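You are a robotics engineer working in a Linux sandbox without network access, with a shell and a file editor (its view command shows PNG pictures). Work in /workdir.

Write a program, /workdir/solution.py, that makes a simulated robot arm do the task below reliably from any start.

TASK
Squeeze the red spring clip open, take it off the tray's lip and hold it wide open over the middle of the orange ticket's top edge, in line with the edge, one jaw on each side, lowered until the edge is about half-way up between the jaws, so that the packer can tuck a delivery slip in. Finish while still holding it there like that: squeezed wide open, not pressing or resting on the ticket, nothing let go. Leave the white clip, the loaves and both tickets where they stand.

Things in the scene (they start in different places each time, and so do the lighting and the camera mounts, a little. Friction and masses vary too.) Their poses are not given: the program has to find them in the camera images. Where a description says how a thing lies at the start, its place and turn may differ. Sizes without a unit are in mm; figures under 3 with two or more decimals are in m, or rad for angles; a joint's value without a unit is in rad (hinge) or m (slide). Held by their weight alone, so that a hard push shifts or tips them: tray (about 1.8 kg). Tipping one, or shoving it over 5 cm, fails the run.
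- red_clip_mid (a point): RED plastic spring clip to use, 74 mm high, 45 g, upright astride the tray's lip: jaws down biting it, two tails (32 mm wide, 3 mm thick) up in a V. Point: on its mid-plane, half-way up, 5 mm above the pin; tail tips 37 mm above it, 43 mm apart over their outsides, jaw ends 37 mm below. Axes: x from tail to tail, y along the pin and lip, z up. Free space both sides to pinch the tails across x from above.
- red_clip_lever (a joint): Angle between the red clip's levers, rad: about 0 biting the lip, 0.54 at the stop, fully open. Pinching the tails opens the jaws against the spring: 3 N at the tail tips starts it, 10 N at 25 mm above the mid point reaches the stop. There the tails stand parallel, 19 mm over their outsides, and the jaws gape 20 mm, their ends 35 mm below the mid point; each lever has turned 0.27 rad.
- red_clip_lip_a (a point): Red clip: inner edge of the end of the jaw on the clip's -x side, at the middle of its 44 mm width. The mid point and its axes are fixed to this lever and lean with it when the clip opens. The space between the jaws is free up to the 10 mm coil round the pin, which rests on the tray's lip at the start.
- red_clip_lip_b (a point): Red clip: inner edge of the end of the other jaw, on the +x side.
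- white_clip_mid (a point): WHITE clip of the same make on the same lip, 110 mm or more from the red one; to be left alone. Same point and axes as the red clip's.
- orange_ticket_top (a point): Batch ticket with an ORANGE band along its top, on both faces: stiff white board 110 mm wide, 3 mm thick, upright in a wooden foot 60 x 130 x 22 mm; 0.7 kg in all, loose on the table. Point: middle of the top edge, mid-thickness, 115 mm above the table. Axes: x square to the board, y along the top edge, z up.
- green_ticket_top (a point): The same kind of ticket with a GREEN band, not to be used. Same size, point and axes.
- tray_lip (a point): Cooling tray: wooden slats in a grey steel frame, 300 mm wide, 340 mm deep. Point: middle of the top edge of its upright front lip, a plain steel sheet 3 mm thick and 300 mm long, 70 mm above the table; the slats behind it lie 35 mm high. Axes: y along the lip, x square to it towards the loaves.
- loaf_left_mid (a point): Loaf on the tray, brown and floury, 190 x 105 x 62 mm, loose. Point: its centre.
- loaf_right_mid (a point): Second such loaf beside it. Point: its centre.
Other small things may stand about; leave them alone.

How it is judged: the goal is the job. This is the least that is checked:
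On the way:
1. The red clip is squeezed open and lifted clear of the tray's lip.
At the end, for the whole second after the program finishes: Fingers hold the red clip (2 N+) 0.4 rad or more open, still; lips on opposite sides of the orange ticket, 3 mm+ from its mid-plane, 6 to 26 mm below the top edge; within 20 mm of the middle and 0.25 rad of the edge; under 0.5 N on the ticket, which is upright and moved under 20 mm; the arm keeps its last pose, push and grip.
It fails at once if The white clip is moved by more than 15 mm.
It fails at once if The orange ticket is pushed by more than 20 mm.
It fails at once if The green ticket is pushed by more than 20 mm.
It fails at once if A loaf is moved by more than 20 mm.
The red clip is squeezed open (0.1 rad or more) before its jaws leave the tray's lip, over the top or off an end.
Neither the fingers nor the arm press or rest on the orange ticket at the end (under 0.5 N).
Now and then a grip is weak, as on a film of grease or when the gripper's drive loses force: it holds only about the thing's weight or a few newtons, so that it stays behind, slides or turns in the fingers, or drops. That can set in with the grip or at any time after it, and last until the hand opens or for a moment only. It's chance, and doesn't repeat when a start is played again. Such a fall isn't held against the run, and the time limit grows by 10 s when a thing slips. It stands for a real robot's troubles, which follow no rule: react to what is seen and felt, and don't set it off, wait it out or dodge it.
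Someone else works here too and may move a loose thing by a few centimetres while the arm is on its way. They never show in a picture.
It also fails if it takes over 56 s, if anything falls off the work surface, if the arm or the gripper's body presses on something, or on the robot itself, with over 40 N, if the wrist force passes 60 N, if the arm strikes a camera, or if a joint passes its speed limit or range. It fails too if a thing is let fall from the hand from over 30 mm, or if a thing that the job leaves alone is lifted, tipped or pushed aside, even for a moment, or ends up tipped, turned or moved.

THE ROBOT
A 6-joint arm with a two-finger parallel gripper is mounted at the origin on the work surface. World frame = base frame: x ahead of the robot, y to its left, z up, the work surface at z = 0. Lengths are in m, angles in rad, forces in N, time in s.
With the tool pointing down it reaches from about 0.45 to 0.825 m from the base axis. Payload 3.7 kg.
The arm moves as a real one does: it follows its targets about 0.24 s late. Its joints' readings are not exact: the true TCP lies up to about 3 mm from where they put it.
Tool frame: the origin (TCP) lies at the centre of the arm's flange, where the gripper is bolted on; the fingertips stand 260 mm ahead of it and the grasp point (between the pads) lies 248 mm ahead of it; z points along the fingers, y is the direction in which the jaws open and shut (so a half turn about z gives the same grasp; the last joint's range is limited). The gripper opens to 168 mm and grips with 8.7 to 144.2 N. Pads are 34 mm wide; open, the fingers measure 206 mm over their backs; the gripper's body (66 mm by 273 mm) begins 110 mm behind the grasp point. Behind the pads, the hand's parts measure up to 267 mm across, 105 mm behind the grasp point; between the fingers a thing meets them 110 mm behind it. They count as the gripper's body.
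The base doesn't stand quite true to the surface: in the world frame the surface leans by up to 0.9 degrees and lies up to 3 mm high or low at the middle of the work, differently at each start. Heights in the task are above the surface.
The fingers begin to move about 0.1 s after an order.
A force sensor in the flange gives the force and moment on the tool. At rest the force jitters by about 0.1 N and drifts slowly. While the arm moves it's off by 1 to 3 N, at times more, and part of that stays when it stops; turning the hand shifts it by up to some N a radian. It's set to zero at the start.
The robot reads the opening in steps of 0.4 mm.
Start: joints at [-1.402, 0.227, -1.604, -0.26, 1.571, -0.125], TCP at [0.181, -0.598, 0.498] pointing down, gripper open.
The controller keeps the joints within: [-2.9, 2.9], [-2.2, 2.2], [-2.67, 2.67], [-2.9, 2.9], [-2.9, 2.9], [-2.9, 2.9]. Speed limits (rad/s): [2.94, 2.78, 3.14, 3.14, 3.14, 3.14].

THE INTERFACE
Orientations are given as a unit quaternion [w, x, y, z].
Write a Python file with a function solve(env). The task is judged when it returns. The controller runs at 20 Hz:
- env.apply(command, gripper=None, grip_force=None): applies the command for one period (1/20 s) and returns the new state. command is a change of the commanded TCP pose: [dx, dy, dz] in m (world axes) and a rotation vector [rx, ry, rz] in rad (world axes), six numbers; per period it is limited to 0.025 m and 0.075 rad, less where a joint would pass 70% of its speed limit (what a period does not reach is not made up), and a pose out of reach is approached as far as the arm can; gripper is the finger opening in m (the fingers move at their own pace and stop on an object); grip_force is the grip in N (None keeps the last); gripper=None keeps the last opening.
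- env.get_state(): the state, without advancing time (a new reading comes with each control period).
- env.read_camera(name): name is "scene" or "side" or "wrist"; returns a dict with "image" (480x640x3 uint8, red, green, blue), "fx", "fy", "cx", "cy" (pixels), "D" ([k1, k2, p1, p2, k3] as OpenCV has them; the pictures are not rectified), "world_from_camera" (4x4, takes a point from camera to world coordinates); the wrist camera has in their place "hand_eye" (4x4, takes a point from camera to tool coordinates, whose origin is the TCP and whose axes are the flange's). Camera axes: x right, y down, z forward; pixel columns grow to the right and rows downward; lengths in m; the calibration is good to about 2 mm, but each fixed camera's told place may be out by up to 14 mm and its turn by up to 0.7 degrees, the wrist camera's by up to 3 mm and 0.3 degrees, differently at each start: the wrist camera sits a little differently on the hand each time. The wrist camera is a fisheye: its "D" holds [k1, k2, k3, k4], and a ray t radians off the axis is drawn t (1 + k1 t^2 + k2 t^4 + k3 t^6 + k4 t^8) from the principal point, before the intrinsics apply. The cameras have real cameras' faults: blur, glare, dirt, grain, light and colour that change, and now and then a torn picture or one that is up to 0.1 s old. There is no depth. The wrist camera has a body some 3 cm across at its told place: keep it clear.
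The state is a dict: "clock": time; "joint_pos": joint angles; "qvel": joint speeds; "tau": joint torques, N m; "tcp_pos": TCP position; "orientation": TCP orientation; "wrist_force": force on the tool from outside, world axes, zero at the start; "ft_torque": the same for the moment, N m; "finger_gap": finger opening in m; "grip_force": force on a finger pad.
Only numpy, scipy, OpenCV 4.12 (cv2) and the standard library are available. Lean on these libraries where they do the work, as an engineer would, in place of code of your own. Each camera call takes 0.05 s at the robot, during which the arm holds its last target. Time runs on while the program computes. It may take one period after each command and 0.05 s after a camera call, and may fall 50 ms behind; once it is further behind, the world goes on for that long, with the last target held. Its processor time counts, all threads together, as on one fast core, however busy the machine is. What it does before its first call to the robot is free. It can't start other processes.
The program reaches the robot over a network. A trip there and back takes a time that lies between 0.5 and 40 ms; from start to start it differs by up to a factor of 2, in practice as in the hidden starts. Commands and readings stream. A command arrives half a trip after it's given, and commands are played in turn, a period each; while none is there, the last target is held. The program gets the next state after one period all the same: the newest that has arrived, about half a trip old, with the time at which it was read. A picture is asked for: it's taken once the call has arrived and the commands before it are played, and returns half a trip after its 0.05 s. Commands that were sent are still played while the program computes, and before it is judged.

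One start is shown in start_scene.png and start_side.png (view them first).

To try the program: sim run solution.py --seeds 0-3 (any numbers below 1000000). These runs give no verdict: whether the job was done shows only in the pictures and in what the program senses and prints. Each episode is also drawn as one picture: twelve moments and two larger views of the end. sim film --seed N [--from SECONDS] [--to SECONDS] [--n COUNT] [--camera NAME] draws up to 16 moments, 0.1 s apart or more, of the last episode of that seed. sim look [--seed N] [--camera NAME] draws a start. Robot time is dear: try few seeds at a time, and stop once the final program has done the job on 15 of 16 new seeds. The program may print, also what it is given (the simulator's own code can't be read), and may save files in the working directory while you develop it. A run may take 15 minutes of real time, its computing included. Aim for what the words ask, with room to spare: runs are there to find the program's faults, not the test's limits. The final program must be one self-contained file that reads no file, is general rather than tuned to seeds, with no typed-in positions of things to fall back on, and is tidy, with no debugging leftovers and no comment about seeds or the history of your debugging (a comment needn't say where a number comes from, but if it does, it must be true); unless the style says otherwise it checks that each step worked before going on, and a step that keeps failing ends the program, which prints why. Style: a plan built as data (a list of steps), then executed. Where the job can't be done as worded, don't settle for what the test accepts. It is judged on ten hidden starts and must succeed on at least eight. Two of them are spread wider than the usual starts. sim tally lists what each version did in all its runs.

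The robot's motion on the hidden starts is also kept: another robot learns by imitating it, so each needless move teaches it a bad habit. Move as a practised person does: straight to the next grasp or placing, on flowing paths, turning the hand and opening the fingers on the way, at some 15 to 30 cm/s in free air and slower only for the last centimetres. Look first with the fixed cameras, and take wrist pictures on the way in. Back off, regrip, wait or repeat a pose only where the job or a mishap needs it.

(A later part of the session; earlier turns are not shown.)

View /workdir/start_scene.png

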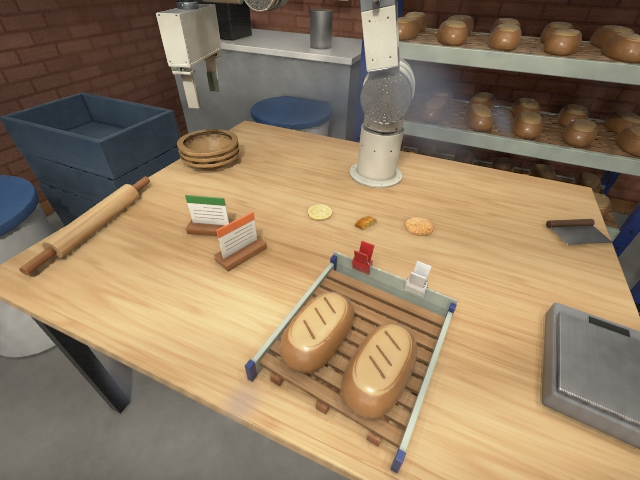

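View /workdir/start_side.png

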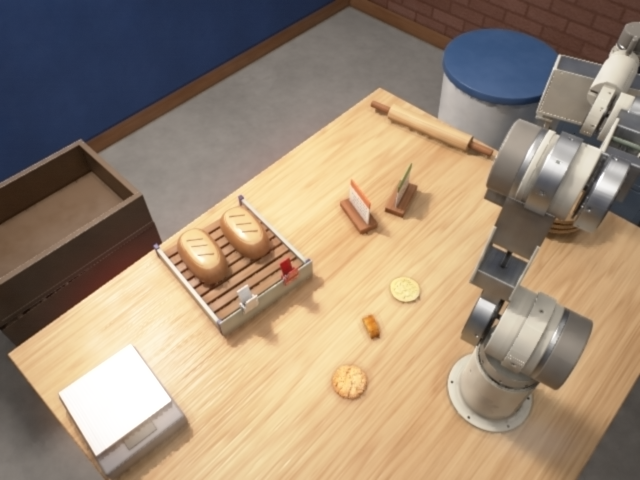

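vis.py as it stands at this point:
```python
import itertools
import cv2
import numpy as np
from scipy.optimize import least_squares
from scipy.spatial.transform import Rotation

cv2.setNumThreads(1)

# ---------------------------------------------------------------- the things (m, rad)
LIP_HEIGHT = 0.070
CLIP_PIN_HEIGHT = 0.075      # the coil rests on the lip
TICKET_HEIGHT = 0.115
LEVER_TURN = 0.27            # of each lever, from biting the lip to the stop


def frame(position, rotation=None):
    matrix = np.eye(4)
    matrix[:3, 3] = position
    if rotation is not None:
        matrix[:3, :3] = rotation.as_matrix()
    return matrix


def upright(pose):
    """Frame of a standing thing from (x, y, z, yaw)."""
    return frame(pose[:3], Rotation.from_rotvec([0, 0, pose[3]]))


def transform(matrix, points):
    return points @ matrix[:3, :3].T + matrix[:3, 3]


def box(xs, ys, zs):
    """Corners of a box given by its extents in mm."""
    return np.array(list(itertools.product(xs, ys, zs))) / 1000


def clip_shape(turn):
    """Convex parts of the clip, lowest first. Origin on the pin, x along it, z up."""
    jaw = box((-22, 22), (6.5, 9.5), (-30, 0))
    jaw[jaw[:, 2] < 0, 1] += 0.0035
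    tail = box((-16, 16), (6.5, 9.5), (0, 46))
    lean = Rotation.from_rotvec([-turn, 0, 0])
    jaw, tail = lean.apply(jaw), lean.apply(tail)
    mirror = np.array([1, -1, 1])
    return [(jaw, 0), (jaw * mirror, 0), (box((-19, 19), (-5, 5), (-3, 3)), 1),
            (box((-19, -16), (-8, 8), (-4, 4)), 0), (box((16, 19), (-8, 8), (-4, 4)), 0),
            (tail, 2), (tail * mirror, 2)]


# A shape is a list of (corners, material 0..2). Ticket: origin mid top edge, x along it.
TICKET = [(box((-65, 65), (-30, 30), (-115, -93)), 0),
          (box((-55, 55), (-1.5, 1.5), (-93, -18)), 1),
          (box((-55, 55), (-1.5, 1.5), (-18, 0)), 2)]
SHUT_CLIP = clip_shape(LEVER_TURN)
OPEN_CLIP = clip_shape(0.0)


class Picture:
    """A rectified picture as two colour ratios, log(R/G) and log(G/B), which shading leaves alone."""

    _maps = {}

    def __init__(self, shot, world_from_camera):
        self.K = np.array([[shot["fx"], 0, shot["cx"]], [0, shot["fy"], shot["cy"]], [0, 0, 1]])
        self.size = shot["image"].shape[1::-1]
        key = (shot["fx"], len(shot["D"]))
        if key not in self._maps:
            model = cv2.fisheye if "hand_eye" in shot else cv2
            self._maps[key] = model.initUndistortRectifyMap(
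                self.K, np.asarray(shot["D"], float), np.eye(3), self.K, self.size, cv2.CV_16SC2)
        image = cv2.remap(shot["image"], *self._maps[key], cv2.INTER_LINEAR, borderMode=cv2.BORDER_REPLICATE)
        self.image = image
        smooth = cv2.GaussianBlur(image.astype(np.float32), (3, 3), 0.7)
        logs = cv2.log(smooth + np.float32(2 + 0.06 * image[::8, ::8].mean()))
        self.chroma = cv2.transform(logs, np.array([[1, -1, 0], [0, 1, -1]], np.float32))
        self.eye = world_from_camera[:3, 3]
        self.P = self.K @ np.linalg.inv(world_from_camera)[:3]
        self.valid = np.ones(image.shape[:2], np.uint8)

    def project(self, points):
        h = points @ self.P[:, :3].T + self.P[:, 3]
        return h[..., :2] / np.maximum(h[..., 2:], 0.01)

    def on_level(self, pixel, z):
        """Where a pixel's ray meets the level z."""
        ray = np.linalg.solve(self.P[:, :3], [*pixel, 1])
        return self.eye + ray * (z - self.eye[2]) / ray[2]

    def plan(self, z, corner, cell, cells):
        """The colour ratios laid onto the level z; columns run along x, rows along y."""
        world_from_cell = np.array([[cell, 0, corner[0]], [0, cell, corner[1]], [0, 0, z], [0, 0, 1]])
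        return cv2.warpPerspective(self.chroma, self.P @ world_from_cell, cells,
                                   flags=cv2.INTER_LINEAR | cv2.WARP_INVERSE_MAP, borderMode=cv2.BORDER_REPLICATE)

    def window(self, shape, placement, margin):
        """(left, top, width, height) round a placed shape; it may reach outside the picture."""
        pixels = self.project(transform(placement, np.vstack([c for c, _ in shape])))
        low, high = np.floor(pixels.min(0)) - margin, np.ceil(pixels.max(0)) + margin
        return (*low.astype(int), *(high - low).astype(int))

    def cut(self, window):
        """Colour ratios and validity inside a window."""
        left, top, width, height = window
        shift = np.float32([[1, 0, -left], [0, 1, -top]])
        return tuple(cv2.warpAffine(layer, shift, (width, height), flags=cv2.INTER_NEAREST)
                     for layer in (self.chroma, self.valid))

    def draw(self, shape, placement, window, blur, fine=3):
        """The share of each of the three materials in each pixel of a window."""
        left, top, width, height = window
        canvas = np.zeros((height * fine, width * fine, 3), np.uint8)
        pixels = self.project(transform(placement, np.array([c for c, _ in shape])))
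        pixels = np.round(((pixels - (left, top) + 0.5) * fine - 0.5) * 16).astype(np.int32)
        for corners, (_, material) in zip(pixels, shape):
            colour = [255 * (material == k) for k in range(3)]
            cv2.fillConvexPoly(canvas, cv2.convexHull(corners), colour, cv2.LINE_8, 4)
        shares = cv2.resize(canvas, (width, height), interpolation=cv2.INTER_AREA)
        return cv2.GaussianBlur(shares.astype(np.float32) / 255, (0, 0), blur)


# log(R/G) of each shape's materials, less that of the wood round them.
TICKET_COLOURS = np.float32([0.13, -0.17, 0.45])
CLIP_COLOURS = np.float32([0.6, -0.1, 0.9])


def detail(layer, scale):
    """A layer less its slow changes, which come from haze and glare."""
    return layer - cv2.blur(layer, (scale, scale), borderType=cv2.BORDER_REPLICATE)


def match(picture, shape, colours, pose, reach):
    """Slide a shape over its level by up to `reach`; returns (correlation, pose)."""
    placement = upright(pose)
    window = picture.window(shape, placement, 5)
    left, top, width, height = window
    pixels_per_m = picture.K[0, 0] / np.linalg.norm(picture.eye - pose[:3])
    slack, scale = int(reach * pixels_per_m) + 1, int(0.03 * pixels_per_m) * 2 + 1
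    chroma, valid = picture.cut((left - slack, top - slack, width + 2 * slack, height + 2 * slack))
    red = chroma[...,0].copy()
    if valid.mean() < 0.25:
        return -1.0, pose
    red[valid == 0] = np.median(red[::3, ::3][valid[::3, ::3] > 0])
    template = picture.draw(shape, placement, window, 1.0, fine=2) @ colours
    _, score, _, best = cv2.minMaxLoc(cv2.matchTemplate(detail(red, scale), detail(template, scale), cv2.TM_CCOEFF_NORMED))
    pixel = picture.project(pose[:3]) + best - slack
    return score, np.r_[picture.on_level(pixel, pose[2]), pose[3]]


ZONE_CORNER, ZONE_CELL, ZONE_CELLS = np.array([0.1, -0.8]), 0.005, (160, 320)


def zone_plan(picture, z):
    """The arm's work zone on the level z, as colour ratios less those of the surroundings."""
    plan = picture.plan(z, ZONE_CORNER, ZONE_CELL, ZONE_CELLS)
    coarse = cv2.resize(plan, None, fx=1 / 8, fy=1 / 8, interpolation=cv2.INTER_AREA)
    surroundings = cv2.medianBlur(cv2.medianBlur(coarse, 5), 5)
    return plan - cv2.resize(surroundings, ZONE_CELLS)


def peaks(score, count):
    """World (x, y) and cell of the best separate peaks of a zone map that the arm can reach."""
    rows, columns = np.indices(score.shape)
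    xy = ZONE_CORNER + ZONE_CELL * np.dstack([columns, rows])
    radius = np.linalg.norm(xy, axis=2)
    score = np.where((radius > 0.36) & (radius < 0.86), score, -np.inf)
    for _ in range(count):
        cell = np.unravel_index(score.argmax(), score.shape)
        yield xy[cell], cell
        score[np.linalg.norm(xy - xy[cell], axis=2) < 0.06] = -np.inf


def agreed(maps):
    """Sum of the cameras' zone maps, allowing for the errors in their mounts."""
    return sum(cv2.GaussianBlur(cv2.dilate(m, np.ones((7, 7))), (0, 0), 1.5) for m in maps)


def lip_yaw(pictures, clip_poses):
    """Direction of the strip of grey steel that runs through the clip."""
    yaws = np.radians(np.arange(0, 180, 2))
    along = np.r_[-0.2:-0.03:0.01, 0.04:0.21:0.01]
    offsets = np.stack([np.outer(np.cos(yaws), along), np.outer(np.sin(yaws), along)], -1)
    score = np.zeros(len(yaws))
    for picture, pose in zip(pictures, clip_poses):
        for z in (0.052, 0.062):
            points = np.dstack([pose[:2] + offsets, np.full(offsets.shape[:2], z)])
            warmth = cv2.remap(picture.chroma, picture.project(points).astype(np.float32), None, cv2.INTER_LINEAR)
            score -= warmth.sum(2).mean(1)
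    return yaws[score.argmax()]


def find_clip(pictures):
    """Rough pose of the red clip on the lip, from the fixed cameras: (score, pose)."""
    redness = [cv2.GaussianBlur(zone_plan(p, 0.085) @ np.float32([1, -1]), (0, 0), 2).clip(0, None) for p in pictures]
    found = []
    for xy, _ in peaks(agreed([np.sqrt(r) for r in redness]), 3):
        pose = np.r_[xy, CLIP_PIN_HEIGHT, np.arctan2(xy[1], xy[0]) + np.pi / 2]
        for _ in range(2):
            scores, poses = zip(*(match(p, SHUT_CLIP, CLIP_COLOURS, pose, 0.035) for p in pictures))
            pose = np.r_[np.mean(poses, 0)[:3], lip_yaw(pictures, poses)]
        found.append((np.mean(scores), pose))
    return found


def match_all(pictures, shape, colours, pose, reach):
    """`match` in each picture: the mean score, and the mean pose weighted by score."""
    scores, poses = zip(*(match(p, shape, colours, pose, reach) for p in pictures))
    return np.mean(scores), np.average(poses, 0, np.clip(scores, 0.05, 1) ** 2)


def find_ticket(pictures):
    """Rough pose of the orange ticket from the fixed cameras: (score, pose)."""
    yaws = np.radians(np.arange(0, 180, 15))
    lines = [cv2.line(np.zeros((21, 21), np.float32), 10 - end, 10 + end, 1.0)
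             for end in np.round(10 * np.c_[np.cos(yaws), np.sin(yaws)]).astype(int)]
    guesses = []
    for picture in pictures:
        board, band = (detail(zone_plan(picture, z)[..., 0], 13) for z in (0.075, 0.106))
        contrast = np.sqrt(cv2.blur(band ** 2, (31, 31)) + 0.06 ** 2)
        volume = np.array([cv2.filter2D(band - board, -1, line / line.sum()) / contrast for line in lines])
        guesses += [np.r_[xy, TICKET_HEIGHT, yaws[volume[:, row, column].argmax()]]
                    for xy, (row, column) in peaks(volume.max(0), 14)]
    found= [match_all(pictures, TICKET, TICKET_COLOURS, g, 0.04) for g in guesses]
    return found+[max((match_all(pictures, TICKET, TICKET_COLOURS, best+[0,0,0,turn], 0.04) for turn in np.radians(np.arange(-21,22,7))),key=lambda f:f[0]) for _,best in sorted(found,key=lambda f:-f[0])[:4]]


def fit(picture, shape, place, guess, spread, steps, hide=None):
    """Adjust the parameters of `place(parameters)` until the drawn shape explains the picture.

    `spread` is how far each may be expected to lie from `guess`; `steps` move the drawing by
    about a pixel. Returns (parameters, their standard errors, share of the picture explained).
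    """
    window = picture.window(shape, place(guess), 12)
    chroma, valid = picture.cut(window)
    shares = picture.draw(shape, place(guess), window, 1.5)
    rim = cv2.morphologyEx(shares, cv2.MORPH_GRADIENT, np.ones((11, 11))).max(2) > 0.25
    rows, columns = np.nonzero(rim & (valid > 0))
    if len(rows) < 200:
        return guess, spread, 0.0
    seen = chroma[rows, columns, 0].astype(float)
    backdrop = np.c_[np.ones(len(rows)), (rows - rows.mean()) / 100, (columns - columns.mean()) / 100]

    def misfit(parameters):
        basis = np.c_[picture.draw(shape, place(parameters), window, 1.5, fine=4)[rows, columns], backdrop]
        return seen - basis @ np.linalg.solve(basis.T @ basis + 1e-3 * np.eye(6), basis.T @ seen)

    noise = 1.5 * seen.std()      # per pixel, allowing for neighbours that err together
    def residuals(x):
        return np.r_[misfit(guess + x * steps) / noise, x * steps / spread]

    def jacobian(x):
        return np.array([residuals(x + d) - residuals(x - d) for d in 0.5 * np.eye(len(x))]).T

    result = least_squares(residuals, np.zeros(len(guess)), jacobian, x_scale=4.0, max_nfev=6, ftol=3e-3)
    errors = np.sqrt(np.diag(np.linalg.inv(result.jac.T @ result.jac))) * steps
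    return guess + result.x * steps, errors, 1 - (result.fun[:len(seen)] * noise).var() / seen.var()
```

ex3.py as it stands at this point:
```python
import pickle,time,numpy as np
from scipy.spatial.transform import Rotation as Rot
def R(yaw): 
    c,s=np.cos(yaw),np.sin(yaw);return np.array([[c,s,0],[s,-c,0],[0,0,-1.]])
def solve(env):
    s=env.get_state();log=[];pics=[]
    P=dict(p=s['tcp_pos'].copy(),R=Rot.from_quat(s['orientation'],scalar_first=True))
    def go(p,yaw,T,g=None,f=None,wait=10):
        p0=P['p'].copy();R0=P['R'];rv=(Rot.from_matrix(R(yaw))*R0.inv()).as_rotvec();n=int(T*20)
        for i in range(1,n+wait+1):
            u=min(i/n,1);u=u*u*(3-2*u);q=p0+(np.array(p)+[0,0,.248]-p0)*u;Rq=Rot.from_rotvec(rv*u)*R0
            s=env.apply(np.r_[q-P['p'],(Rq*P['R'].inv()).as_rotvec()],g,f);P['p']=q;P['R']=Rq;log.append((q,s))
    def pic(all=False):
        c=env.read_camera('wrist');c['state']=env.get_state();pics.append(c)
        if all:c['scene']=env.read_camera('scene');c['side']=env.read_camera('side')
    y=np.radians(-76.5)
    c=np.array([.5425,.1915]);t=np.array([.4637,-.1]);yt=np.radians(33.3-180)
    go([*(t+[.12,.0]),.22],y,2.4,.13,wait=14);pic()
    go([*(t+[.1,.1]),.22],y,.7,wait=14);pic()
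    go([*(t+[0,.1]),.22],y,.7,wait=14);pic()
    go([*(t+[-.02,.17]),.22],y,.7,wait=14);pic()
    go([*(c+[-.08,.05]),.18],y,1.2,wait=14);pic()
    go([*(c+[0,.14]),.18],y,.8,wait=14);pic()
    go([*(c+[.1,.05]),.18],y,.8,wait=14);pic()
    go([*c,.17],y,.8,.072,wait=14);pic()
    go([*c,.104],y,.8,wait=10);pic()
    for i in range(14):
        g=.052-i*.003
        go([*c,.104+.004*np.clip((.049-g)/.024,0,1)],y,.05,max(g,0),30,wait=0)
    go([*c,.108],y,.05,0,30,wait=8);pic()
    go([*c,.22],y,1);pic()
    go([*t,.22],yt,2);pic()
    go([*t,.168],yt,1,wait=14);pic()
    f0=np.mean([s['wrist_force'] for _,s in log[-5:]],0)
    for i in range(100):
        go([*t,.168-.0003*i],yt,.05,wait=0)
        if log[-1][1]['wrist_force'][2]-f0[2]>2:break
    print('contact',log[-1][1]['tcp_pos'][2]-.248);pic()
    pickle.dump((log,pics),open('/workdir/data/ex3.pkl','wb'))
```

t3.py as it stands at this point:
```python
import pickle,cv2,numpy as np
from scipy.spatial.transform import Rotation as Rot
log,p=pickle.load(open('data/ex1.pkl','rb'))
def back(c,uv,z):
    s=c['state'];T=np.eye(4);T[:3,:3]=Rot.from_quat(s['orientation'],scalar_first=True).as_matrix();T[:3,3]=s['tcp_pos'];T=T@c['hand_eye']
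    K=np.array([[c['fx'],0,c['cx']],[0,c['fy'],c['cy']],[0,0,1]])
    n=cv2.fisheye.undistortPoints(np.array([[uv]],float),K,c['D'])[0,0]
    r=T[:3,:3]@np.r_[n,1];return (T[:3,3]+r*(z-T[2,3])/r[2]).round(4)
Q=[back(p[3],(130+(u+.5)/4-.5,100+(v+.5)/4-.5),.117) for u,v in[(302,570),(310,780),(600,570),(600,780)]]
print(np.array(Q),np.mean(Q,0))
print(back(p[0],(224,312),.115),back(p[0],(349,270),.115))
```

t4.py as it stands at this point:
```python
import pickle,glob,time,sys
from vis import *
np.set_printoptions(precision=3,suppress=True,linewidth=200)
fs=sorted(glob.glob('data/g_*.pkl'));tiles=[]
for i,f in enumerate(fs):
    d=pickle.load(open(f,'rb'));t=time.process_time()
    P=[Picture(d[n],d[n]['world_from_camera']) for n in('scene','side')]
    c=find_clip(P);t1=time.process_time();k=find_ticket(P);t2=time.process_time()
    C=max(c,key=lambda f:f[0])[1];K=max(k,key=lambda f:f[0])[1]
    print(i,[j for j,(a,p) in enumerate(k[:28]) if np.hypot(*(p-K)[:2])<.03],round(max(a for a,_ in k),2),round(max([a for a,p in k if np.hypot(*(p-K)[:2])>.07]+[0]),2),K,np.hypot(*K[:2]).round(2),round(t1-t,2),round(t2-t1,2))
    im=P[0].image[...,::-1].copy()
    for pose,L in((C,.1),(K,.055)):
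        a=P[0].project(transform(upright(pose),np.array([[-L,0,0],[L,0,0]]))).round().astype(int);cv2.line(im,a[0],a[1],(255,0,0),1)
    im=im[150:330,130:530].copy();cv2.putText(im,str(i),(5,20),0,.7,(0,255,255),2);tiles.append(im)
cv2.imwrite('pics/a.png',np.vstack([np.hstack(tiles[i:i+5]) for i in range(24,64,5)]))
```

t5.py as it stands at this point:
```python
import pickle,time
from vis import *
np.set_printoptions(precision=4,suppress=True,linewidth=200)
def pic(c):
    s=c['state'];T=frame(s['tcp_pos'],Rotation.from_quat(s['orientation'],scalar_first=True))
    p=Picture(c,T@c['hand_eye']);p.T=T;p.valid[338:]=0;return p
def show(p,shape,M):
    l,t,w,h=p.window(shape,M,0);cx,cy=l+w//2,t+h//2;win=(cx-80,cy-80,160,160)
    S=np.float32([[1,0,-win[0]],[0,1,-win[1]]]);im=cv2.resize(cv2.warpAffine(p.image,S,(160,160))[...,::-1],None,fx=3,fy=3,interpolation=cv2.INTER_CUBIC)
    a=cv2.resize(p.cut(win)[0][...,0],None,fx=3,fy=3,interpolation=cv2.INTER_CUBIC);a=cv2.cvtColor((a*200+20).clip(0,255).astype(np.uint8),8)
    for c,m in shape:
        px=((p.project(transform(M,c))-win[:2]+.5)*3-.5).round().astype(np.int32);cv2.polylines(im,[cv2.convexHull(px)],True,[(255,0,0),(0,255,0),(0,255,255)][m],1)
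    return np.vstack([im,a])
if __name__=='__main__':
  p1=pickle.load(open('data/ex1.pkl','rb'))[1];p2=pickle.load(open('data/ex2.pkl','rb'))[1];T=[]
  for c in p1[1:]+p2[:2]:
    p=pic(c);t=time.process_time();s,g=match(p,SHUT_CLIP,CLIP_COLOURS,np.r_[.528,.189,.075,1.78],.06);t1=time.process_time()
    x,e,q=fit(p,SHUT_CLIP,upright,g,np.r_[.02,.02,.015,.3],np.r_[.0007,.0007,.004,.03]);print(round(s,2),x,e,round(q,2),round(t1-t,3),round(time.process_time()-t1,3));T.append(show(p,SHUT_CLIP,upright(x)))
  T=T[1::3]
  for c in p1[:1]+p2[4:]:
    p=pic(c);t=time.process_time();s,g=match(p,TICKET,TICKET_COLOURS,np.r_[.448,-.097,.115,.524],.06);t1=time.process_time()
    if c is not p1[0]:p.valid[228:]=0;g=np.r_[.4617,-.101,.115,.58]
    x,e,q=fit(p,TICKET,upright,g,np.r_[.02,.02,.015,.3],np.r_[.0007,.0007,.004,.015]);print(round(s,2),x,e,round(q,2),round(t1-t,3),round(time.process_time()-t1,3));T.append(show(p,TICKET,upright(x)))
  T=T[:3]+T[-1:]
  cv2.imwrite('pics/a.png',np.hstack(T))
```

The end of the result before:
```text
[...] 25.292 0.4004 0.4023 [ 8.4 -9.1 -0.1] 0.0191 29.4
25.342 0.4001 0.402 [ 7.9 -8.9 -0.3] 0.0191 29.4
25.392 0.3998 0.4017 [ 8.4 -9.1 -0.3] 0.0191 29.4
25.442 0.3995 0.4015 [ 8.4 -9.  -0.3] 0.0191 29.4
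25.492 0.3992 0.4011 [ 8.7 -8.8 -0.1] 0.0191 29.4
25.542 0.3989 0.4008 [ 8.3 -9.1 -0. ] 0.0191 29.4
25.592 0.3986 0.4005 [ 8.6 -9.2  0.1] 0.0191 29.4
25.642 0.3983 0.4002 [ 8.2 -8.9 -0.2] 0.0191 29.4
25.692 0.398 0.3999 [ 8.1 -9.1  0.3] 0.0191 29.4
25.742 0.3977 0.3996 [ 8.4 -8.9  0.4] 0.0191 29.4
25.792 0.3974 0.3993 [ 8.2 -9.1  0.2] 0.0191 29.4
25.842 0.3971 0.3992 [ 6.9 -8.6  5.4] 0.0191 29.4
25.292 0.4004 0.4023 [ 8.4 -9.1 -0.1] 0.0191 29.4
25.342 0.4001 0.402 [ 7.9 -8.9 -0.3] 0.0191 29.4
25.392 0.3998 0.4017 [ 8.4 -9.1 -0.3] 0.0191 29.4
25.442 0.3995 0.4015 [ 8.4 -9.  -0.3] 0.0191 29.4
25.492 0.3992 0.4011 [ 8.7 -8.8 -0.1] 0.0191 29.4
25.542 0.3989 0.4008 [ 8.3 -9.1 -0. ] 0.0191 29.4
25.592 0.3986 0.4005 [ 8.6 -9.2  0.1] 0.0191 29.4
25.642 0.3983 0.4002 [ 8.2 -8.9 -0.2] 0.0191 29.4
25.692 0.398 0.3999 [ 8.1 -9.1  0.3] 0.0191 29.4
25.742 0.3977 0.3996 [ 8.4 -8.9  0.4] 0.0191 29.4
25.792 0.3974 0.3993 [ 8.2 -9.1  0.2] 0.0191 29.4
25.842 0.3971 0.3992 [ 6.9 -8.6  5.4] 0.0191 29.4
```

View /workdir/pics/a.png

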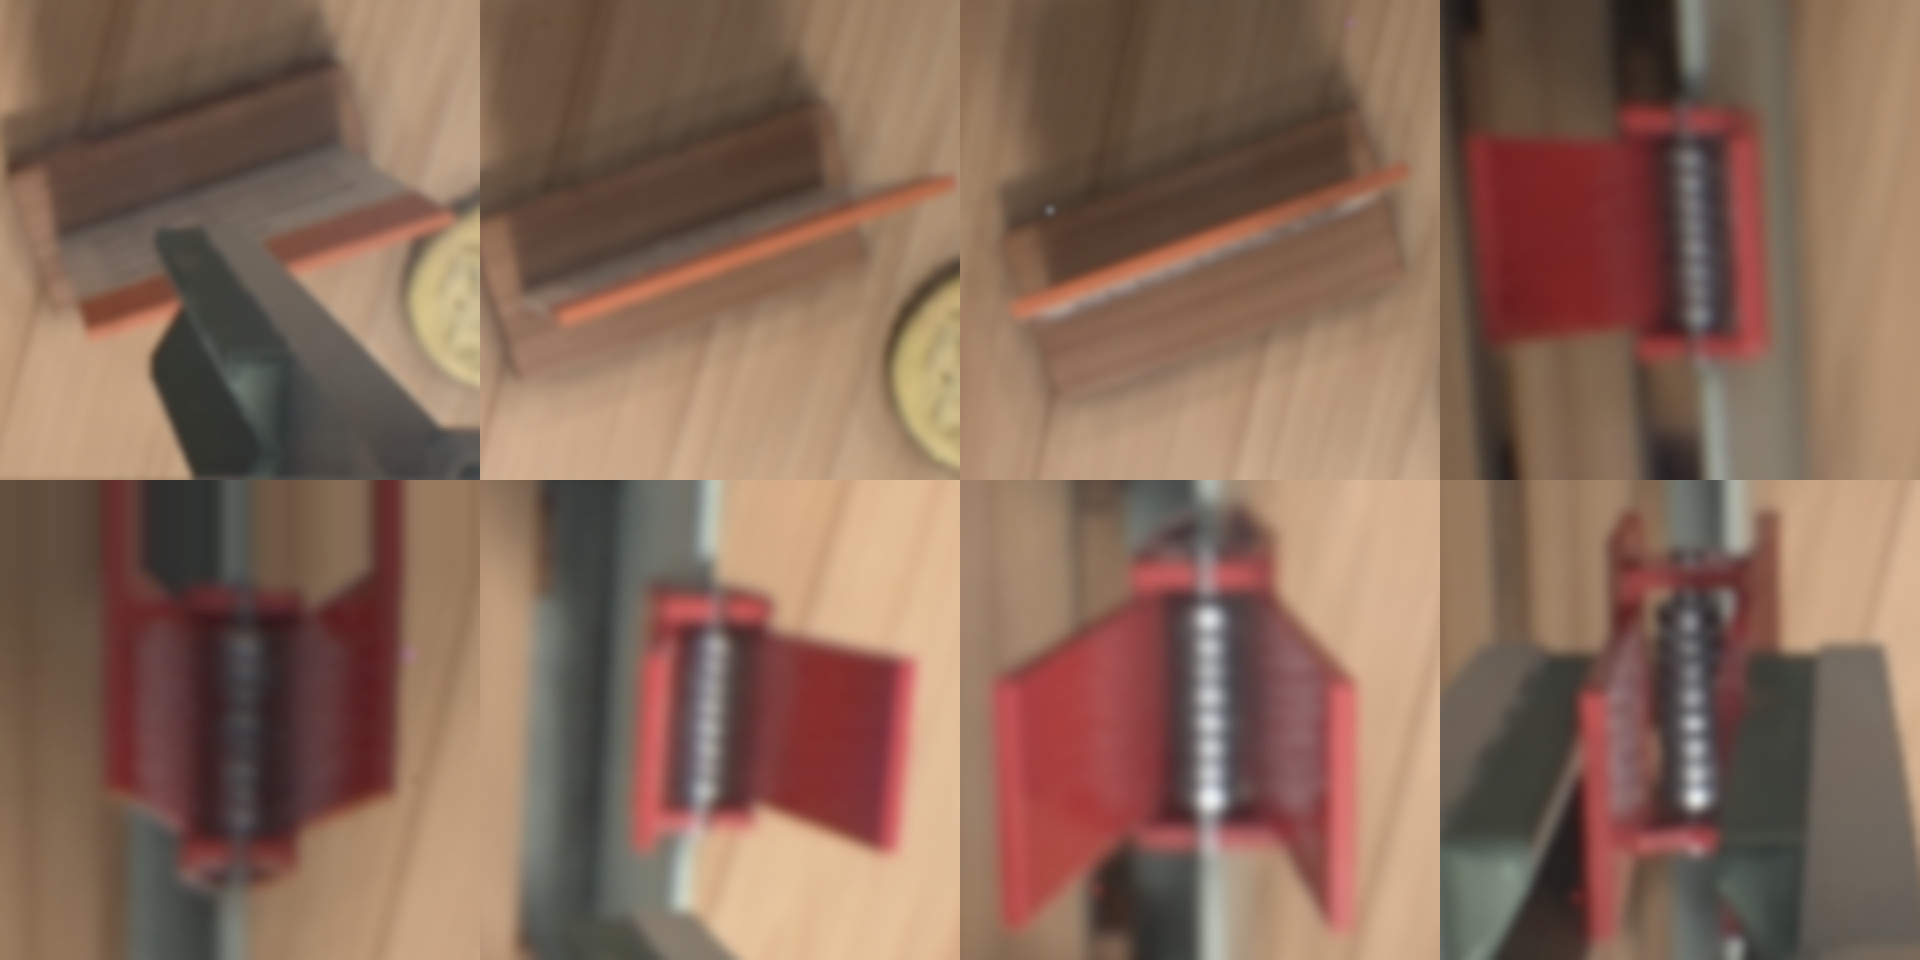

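```bash
cd /workdir; python3 - <<'E'
s=open('vis.py').read()
s=s.replace("width * fine, 3), np.uint8","width * fine, 4), np.uint8").replace("for k in range(3)]","for k in range(4)]").replace("np.eye(6)","np.eye(7)")
s=s.replace("[0.13, -0.17, 0.45]","[0.13, -0.17, 0.45, 0.45]").replace("[0.6, -0.1, 0.9]","[0.6, -0.1, 0.9, 0.9]")
open('vis.py','w').write(s)
E
cat > t6.py <<'E'
from t5 import *
log,P=pickle.load(open('data/ex3.pkl','rb'));p1=pickle.load(open('data/ex1.pkl','rb'))[1]
def clip(d,turn=.27):
    hw,out,th,l0,l1,lw,lz,cw,L=d
    lean=Rotation.from_rotvec([-turn,0,0]);m=np.array([1,-1,1])
    tail=lean.apply(box((-hw,hw),(out-th,out),(0,L)))
    up=lean.apply(box((-hw,hw),(out-th,out),(L*.55,L)))
    tip=lean.apply(box((-hw,hw),(out-th,out),(L-.5,L)))
    return [(box((-45,45),(-1.5,1.5),(-40,-5)),1),(box((-l1,-l0),(-lw,lw),(-lz,lz)),0),(box((l0,l1),(-lw,lw),(-lz,lz)),0),(box((-l0,l0),(-cw,cw),(-1,1)),1),(tail,2),(tail*m,3),(tip,0),(tip*m,0)]
def ticket(d):
    hw,ht,bh=d
    return [(box((-65,65),(-30,30),(-115,-93)),0),(box((-55,55),(-1.5,1.5),(-93,-bh)),1),(box((-hw,hw),(-ht,ht),(-bh,0)),2),(box((-hw,hw),(-ht,ht),(-.1,0)),3)]
def bundle(pics,mk,pose,d,st,sp):
    pre=[]
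    for p in pics:
        w=p.window(mk(d),upright(pose),12);ch,v=p.cut(w);sh=p.draw(mk(d),upright(pose),w,1.5)
        r,c=np.nonzero((cv2.morphologyEx(sh,cv2.MORPH_GRADIENT,np.ones((11,11))).max(2)>.25)&(v>0));pre.append((p,w,r,c,ch[r,c,0].astype(float)))
    x0=np.r_[pose,d]
    def f(x):
        y=x0+x*st;o=[x*st/sp]
        for p,w,r,c,s in pre:
            B=np.c_[p.draw(mk(y[4:]),upright(y[:4]),w,1.5,fine=6)[r,c],np.ones(len(r)),r/100,c/100];o.append((s-B@np.linalg.lstsq(B,s)[0])/s.std())
        return np.concatenate(o)
    res=least_squares(f,np.zeros(len(x0)),lambda x:np.array([f(x+e)-f(x-e) for e in .5*np.eye(len(x))]).T,x_scale=4.,max_nfev=30)
    y=x0+res.x*st;print(y,1-res.fun.var());return y
if __name__=='__main__':
  C=[pic(P[i]) for i in(4,5,6,7,8)]+[pic(p1[1])]
  y=bundle(C,clip,np.r_[.5425,.191,.080,1.80],np.r_[16,9.5,3,17,21,9,4,5,46],np.r_[.0006,.0006,.002,.03,[.6]*9],np.r_[1,1,1,1,[2]*8,.01])
  for p in C:print(fit(p,clip(y[4:]),upright,y[:4]+[.001,.001,-.006,.05],np.r_[.02,.02,.015,.3],np.r_[.0007,.0007,.004,.03]))
  K=[pic(P[i]) for i in(1,2,3)]+[pic(p1[0])]
  z=bundle(K,ticket,np.r_[.463,-.102,.12,.578],np.r_[55,1.5,18],np.r_[.0006,.0006,.002,.015,.6,.4,2],np.r_[1,1,1,1,3,3,10])
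  for p in K:print(fit(p,ticket(z[4:]),upright,z[:4]+[.001,.001,-.006,.05],np.r_[.02,.02,.015,.3],np.r_[.0007,.0007,.004,.015]))
  cv2.imwrite('pics/a.png',np.hstack([show(C[i],clip(y[4:]),upright(y[:4])) for i in(2,3)]+[show(K[i],ticket(z[4:]),upright(z[:4])) for i in(1,3)]))
E
OMP_NUM_THREADS=1 python3 t6.py
```

View /workdir/pics/a.png

```text
[ 0.5429  0.1912  0.0817  1.7862 15.3396  9.9146  3.8854 17.0514 20.7691 10.3132  3.5703  2.3084 45.9922] 0.850611024961084
(array([0.5412, 0.1899, 0.087 , 1.7911]), array([0.0003, 0.0002, 0.0011, 0.0062]), np.float64(0.938498094191126))
(array([0.5423, 0.1896, 0.0732, 1.7842]), array([0.0001, 0.0002, 0.001 , 0.0052]), np.float64(0.8001242582259952))
(array([0.5421, 0.1921, 0.0781, 1.8123]), array([0.0004, 0.0002, 0.0013, 0.0065]), np.float64(0.898141610485171))
(array([0.5435, 0.1912, 0.0817, 1.8012]), array([0.0001, 0.0003, 0.001 , 0.0057]), np.float64(0.8923933498158328))
(array([0.5428, 0.1913, 0.081 , 1.7979]), array([0.0001, 0.0002, 0.0006, 0.0042]), np.float64(0.8767443349528942))
(array([0.544 , 0.1915, 0.0824, 1.7933]), array([0.0002, 0.0005, 0.0021, 0.0087]), np.float64(0.9101677273382833))
[ 0.4629 -0.0987  0.1178  0.5674 54.6976  3.0119 19.4397] 0.9102829463688282
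(array([ 0.4629, -0.0979,  0.1152,  0.5676]), array([0.0004, 0.0001, 0.001 , 0.0014]), np.float64(0.9510414956418136))
(array([ 0.4628, -0.099 ,  0.1182,  0.5654]), array([0.0001, 0.0001, 0.0009, 0.0012]), np.float64(0.9414562021460129))
(array([ 0.4619, -0.0976,  0.1141,  0.5865]), array([0.0003, 0.0003, 0.0017, 0.0029]), np.float64(0.8091079290359984))
(array([ 0.4629, -0.0979,  0.1142,  0.5742]), array([0.0002, 0.0006, 0.0015, 0.0024]), np.float64(0.9342660486343443))
Traceback (most recent call last):
  File "/workdir/t6.py", line 33, in <module>
    cv2.imwrite('pics/a.png',np.hstack([show(C[i],clip(y[4:]),upright(y[:4])) for i in(2,3)]+[show(K[i],ticket(z[4:]),upright(z[:4])) for i in(1,3)]))
                                        ~~~~^^^^^^^^^^^^^^^^^^^^^^^^^^^^^^^^^
  File "/workdir/t5.py", line 12, in show
    px=((p.project(transform(M,c))-win[:2]+.5)*3-.5).round().astype(np.int32);cv2.polylines(im,[cv2.convexHull(px)],True,[(255,0,0),(0,255,0),(0,255,255)][m],1)
                                                                                                                         ~~~~~~~~~~~~~~~~~~~~~~~~~~~~~~~~~^^^
IndexError: list index out of range
```

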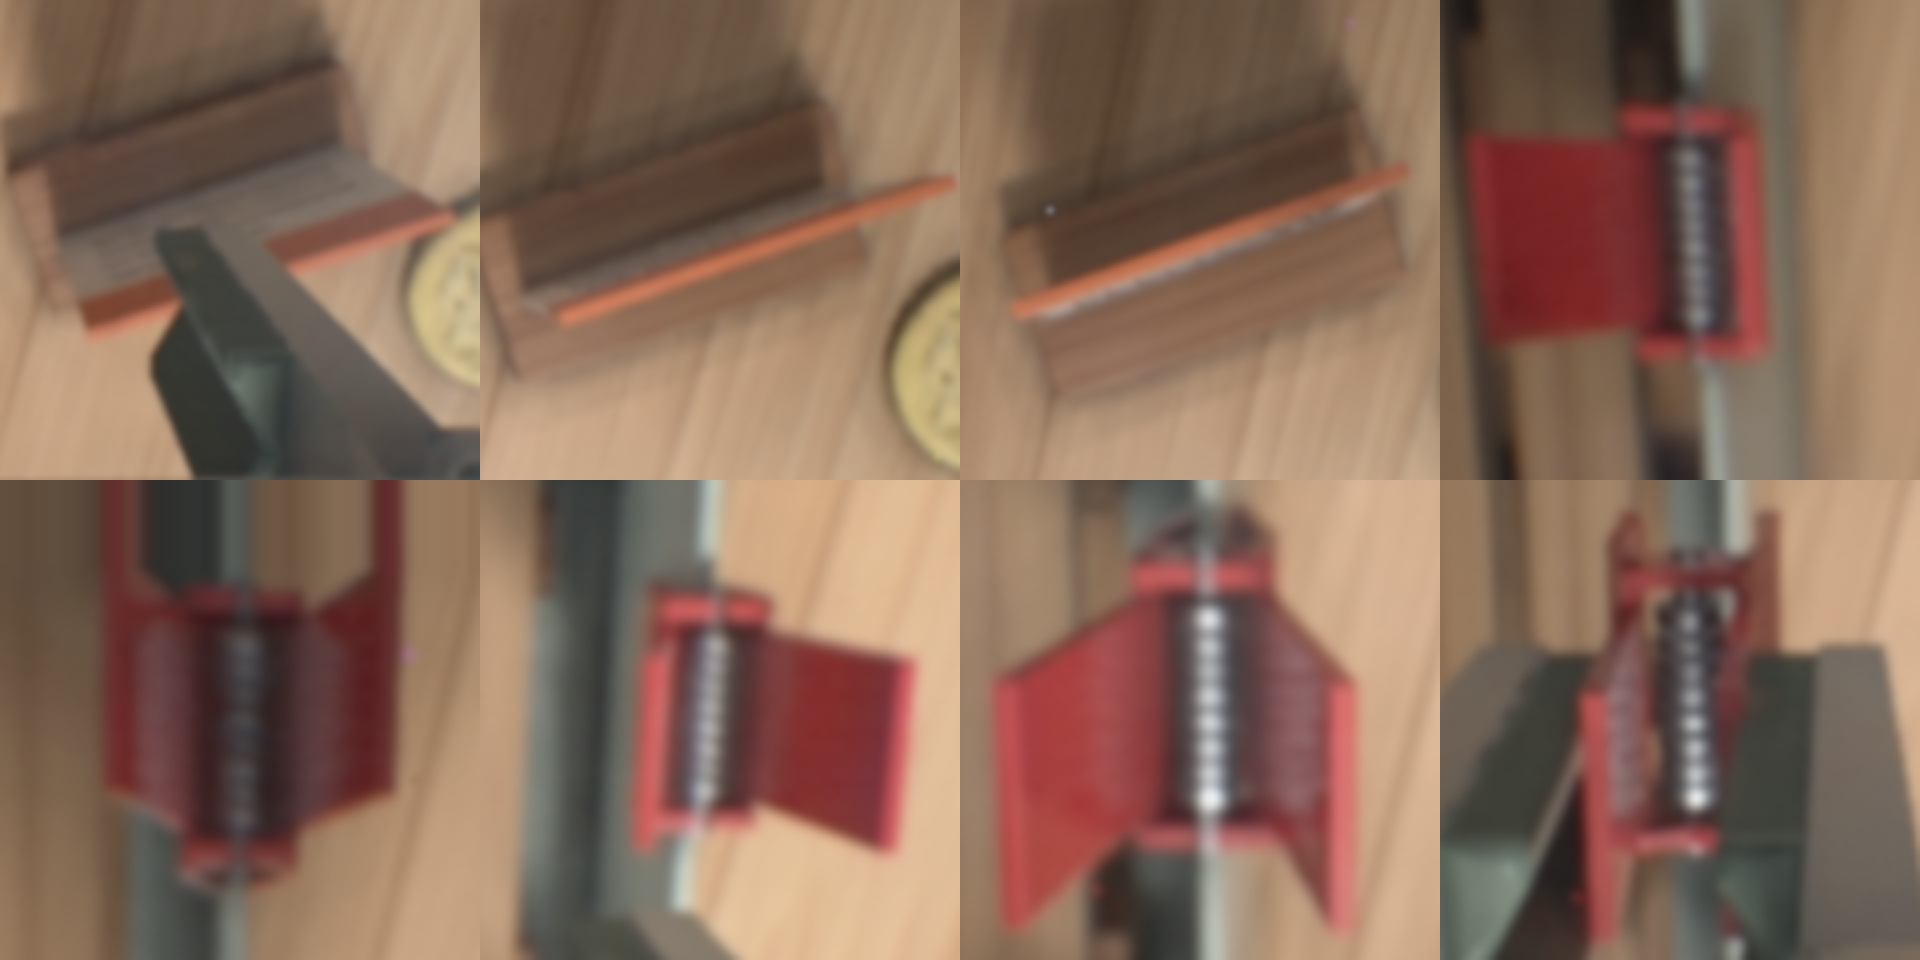

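```bash
cd /workdir; sed -i 's/(0,255,255)\]\[m\]/(0,255,255),(255,0,255)][m]/' t5.py; cat > t7.py <<'E'
from t5 import *
P=pickle.load(open('data/ex3.pkl','rb'))[1];p2=pickle.load(open('data/ex2.pkl','rb'))[1]
m=np.array([1,-1,1])
def held(x):return frame(x[:3],Rotation.from_euler('YX',[x[3],np.pi]))
def shape(d):
    j0,j1,lz,fw,ft=d
    jaw=box((-22,22),(j0,j0+3),(-30,0));jaw[jaw[:,2]<0,1]+=j1/1000
    tail=box((-16,16),(6.5,9.5),(0,46));tip=box((-16,16),(6.5,9.5),(45.5,46));edge=box((15.5,16),(6.5,9.5),(0,46))
    fin=box((-fw,fw),(9.5,26),(ft,80))
    return [(jaw,0),(jaw*m,0),(box((-21,-17),(-9,9),(-lz,lz)),0),(box((17,21),(-9,9),(-lz,lz)),0),(box((-17,17),(-5,5),(-1,1)),1),(fin*m,3),(tail,2),(tail*m,2),(tip,0),(edge,0),(tip*m,0),(edge*m,0),(fin,3)]
T=[];print(P[0]['hand_eye'])
for c in P[9:]+p2[2:]:
    p=Picture(c,c['hand_eye']);p.valid[335:]=0
    S=shape([6.5,3.5,3.5,17,15])
    S=[(a*m,b) for a,b in S]
    x,e,q=fit(p,S,held,np.r_[0,0,.2748,0],np.r_[.01,.01,.01,.3],np.r_[.0006,.0006,.002,.02]);print(x,e,q);T.append(show(p,S,held(x)))
cv2.imwrite('pics/a.png',np.hstack(T[0:8:2]))
E
python3 t7.py
```

View /workdir/pics/a.png

```text
[[-0.0002 -0.9704 -0.2414  0.0811]
 [ 1.     -0.     -0.0006  0.0249]
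 [ 0.0005 -0.2414  0.9704  0.0388]
 [ 0.      0.      0.      1.    ]]
[-0.0011  0.0004  0.2753 -0.004 ] [0.0003 0.0001 0.0009 0.0055] 0.6869269149437718
[0.0006 0.0013 0.2706 0.0085] [0.0003 0.0001 0.0008 0.0057] 0.7125409281572994
[0.0005 0.0012 0.2702 0.0254] [0.0003 0.0001 0.0008 0.0059] 0.5944801581225998
[0.0013 0.0016 0.2681 0.0218] [0.0003 0.0001 0.0007 0.0055] 0.5531521880696817
[0.0015 0.0017 0.2679 0.0138] [0.0003 0.0001 0.0007 0.0052] 0.5596984384846404
[-0.0015  0.001   0.2698 -0.0269] [0.0002 0.0001 0.0007 0.0048] 0.7349913014066904
[-0.0007  0.0013  0.2681 -0.0037] [0.0002 0.0001 0.0006 0.005 ] 0.7450219046105095
[-0.0006  0.0015  0.267  -0.0072] [0.0003 0.0001 0.0007 0.0049] 0.6463686891550161
[ 0.0004  0.0019  0.2648 -0.0046] [0.0003 0.0001 0.0007 0.0048] 0.6248728878048636
[ 0.0002  0.0019  0.2651 -0.0101] [0.0002 0.0001 0.0006 0.0049] 0.5906078833429655
```

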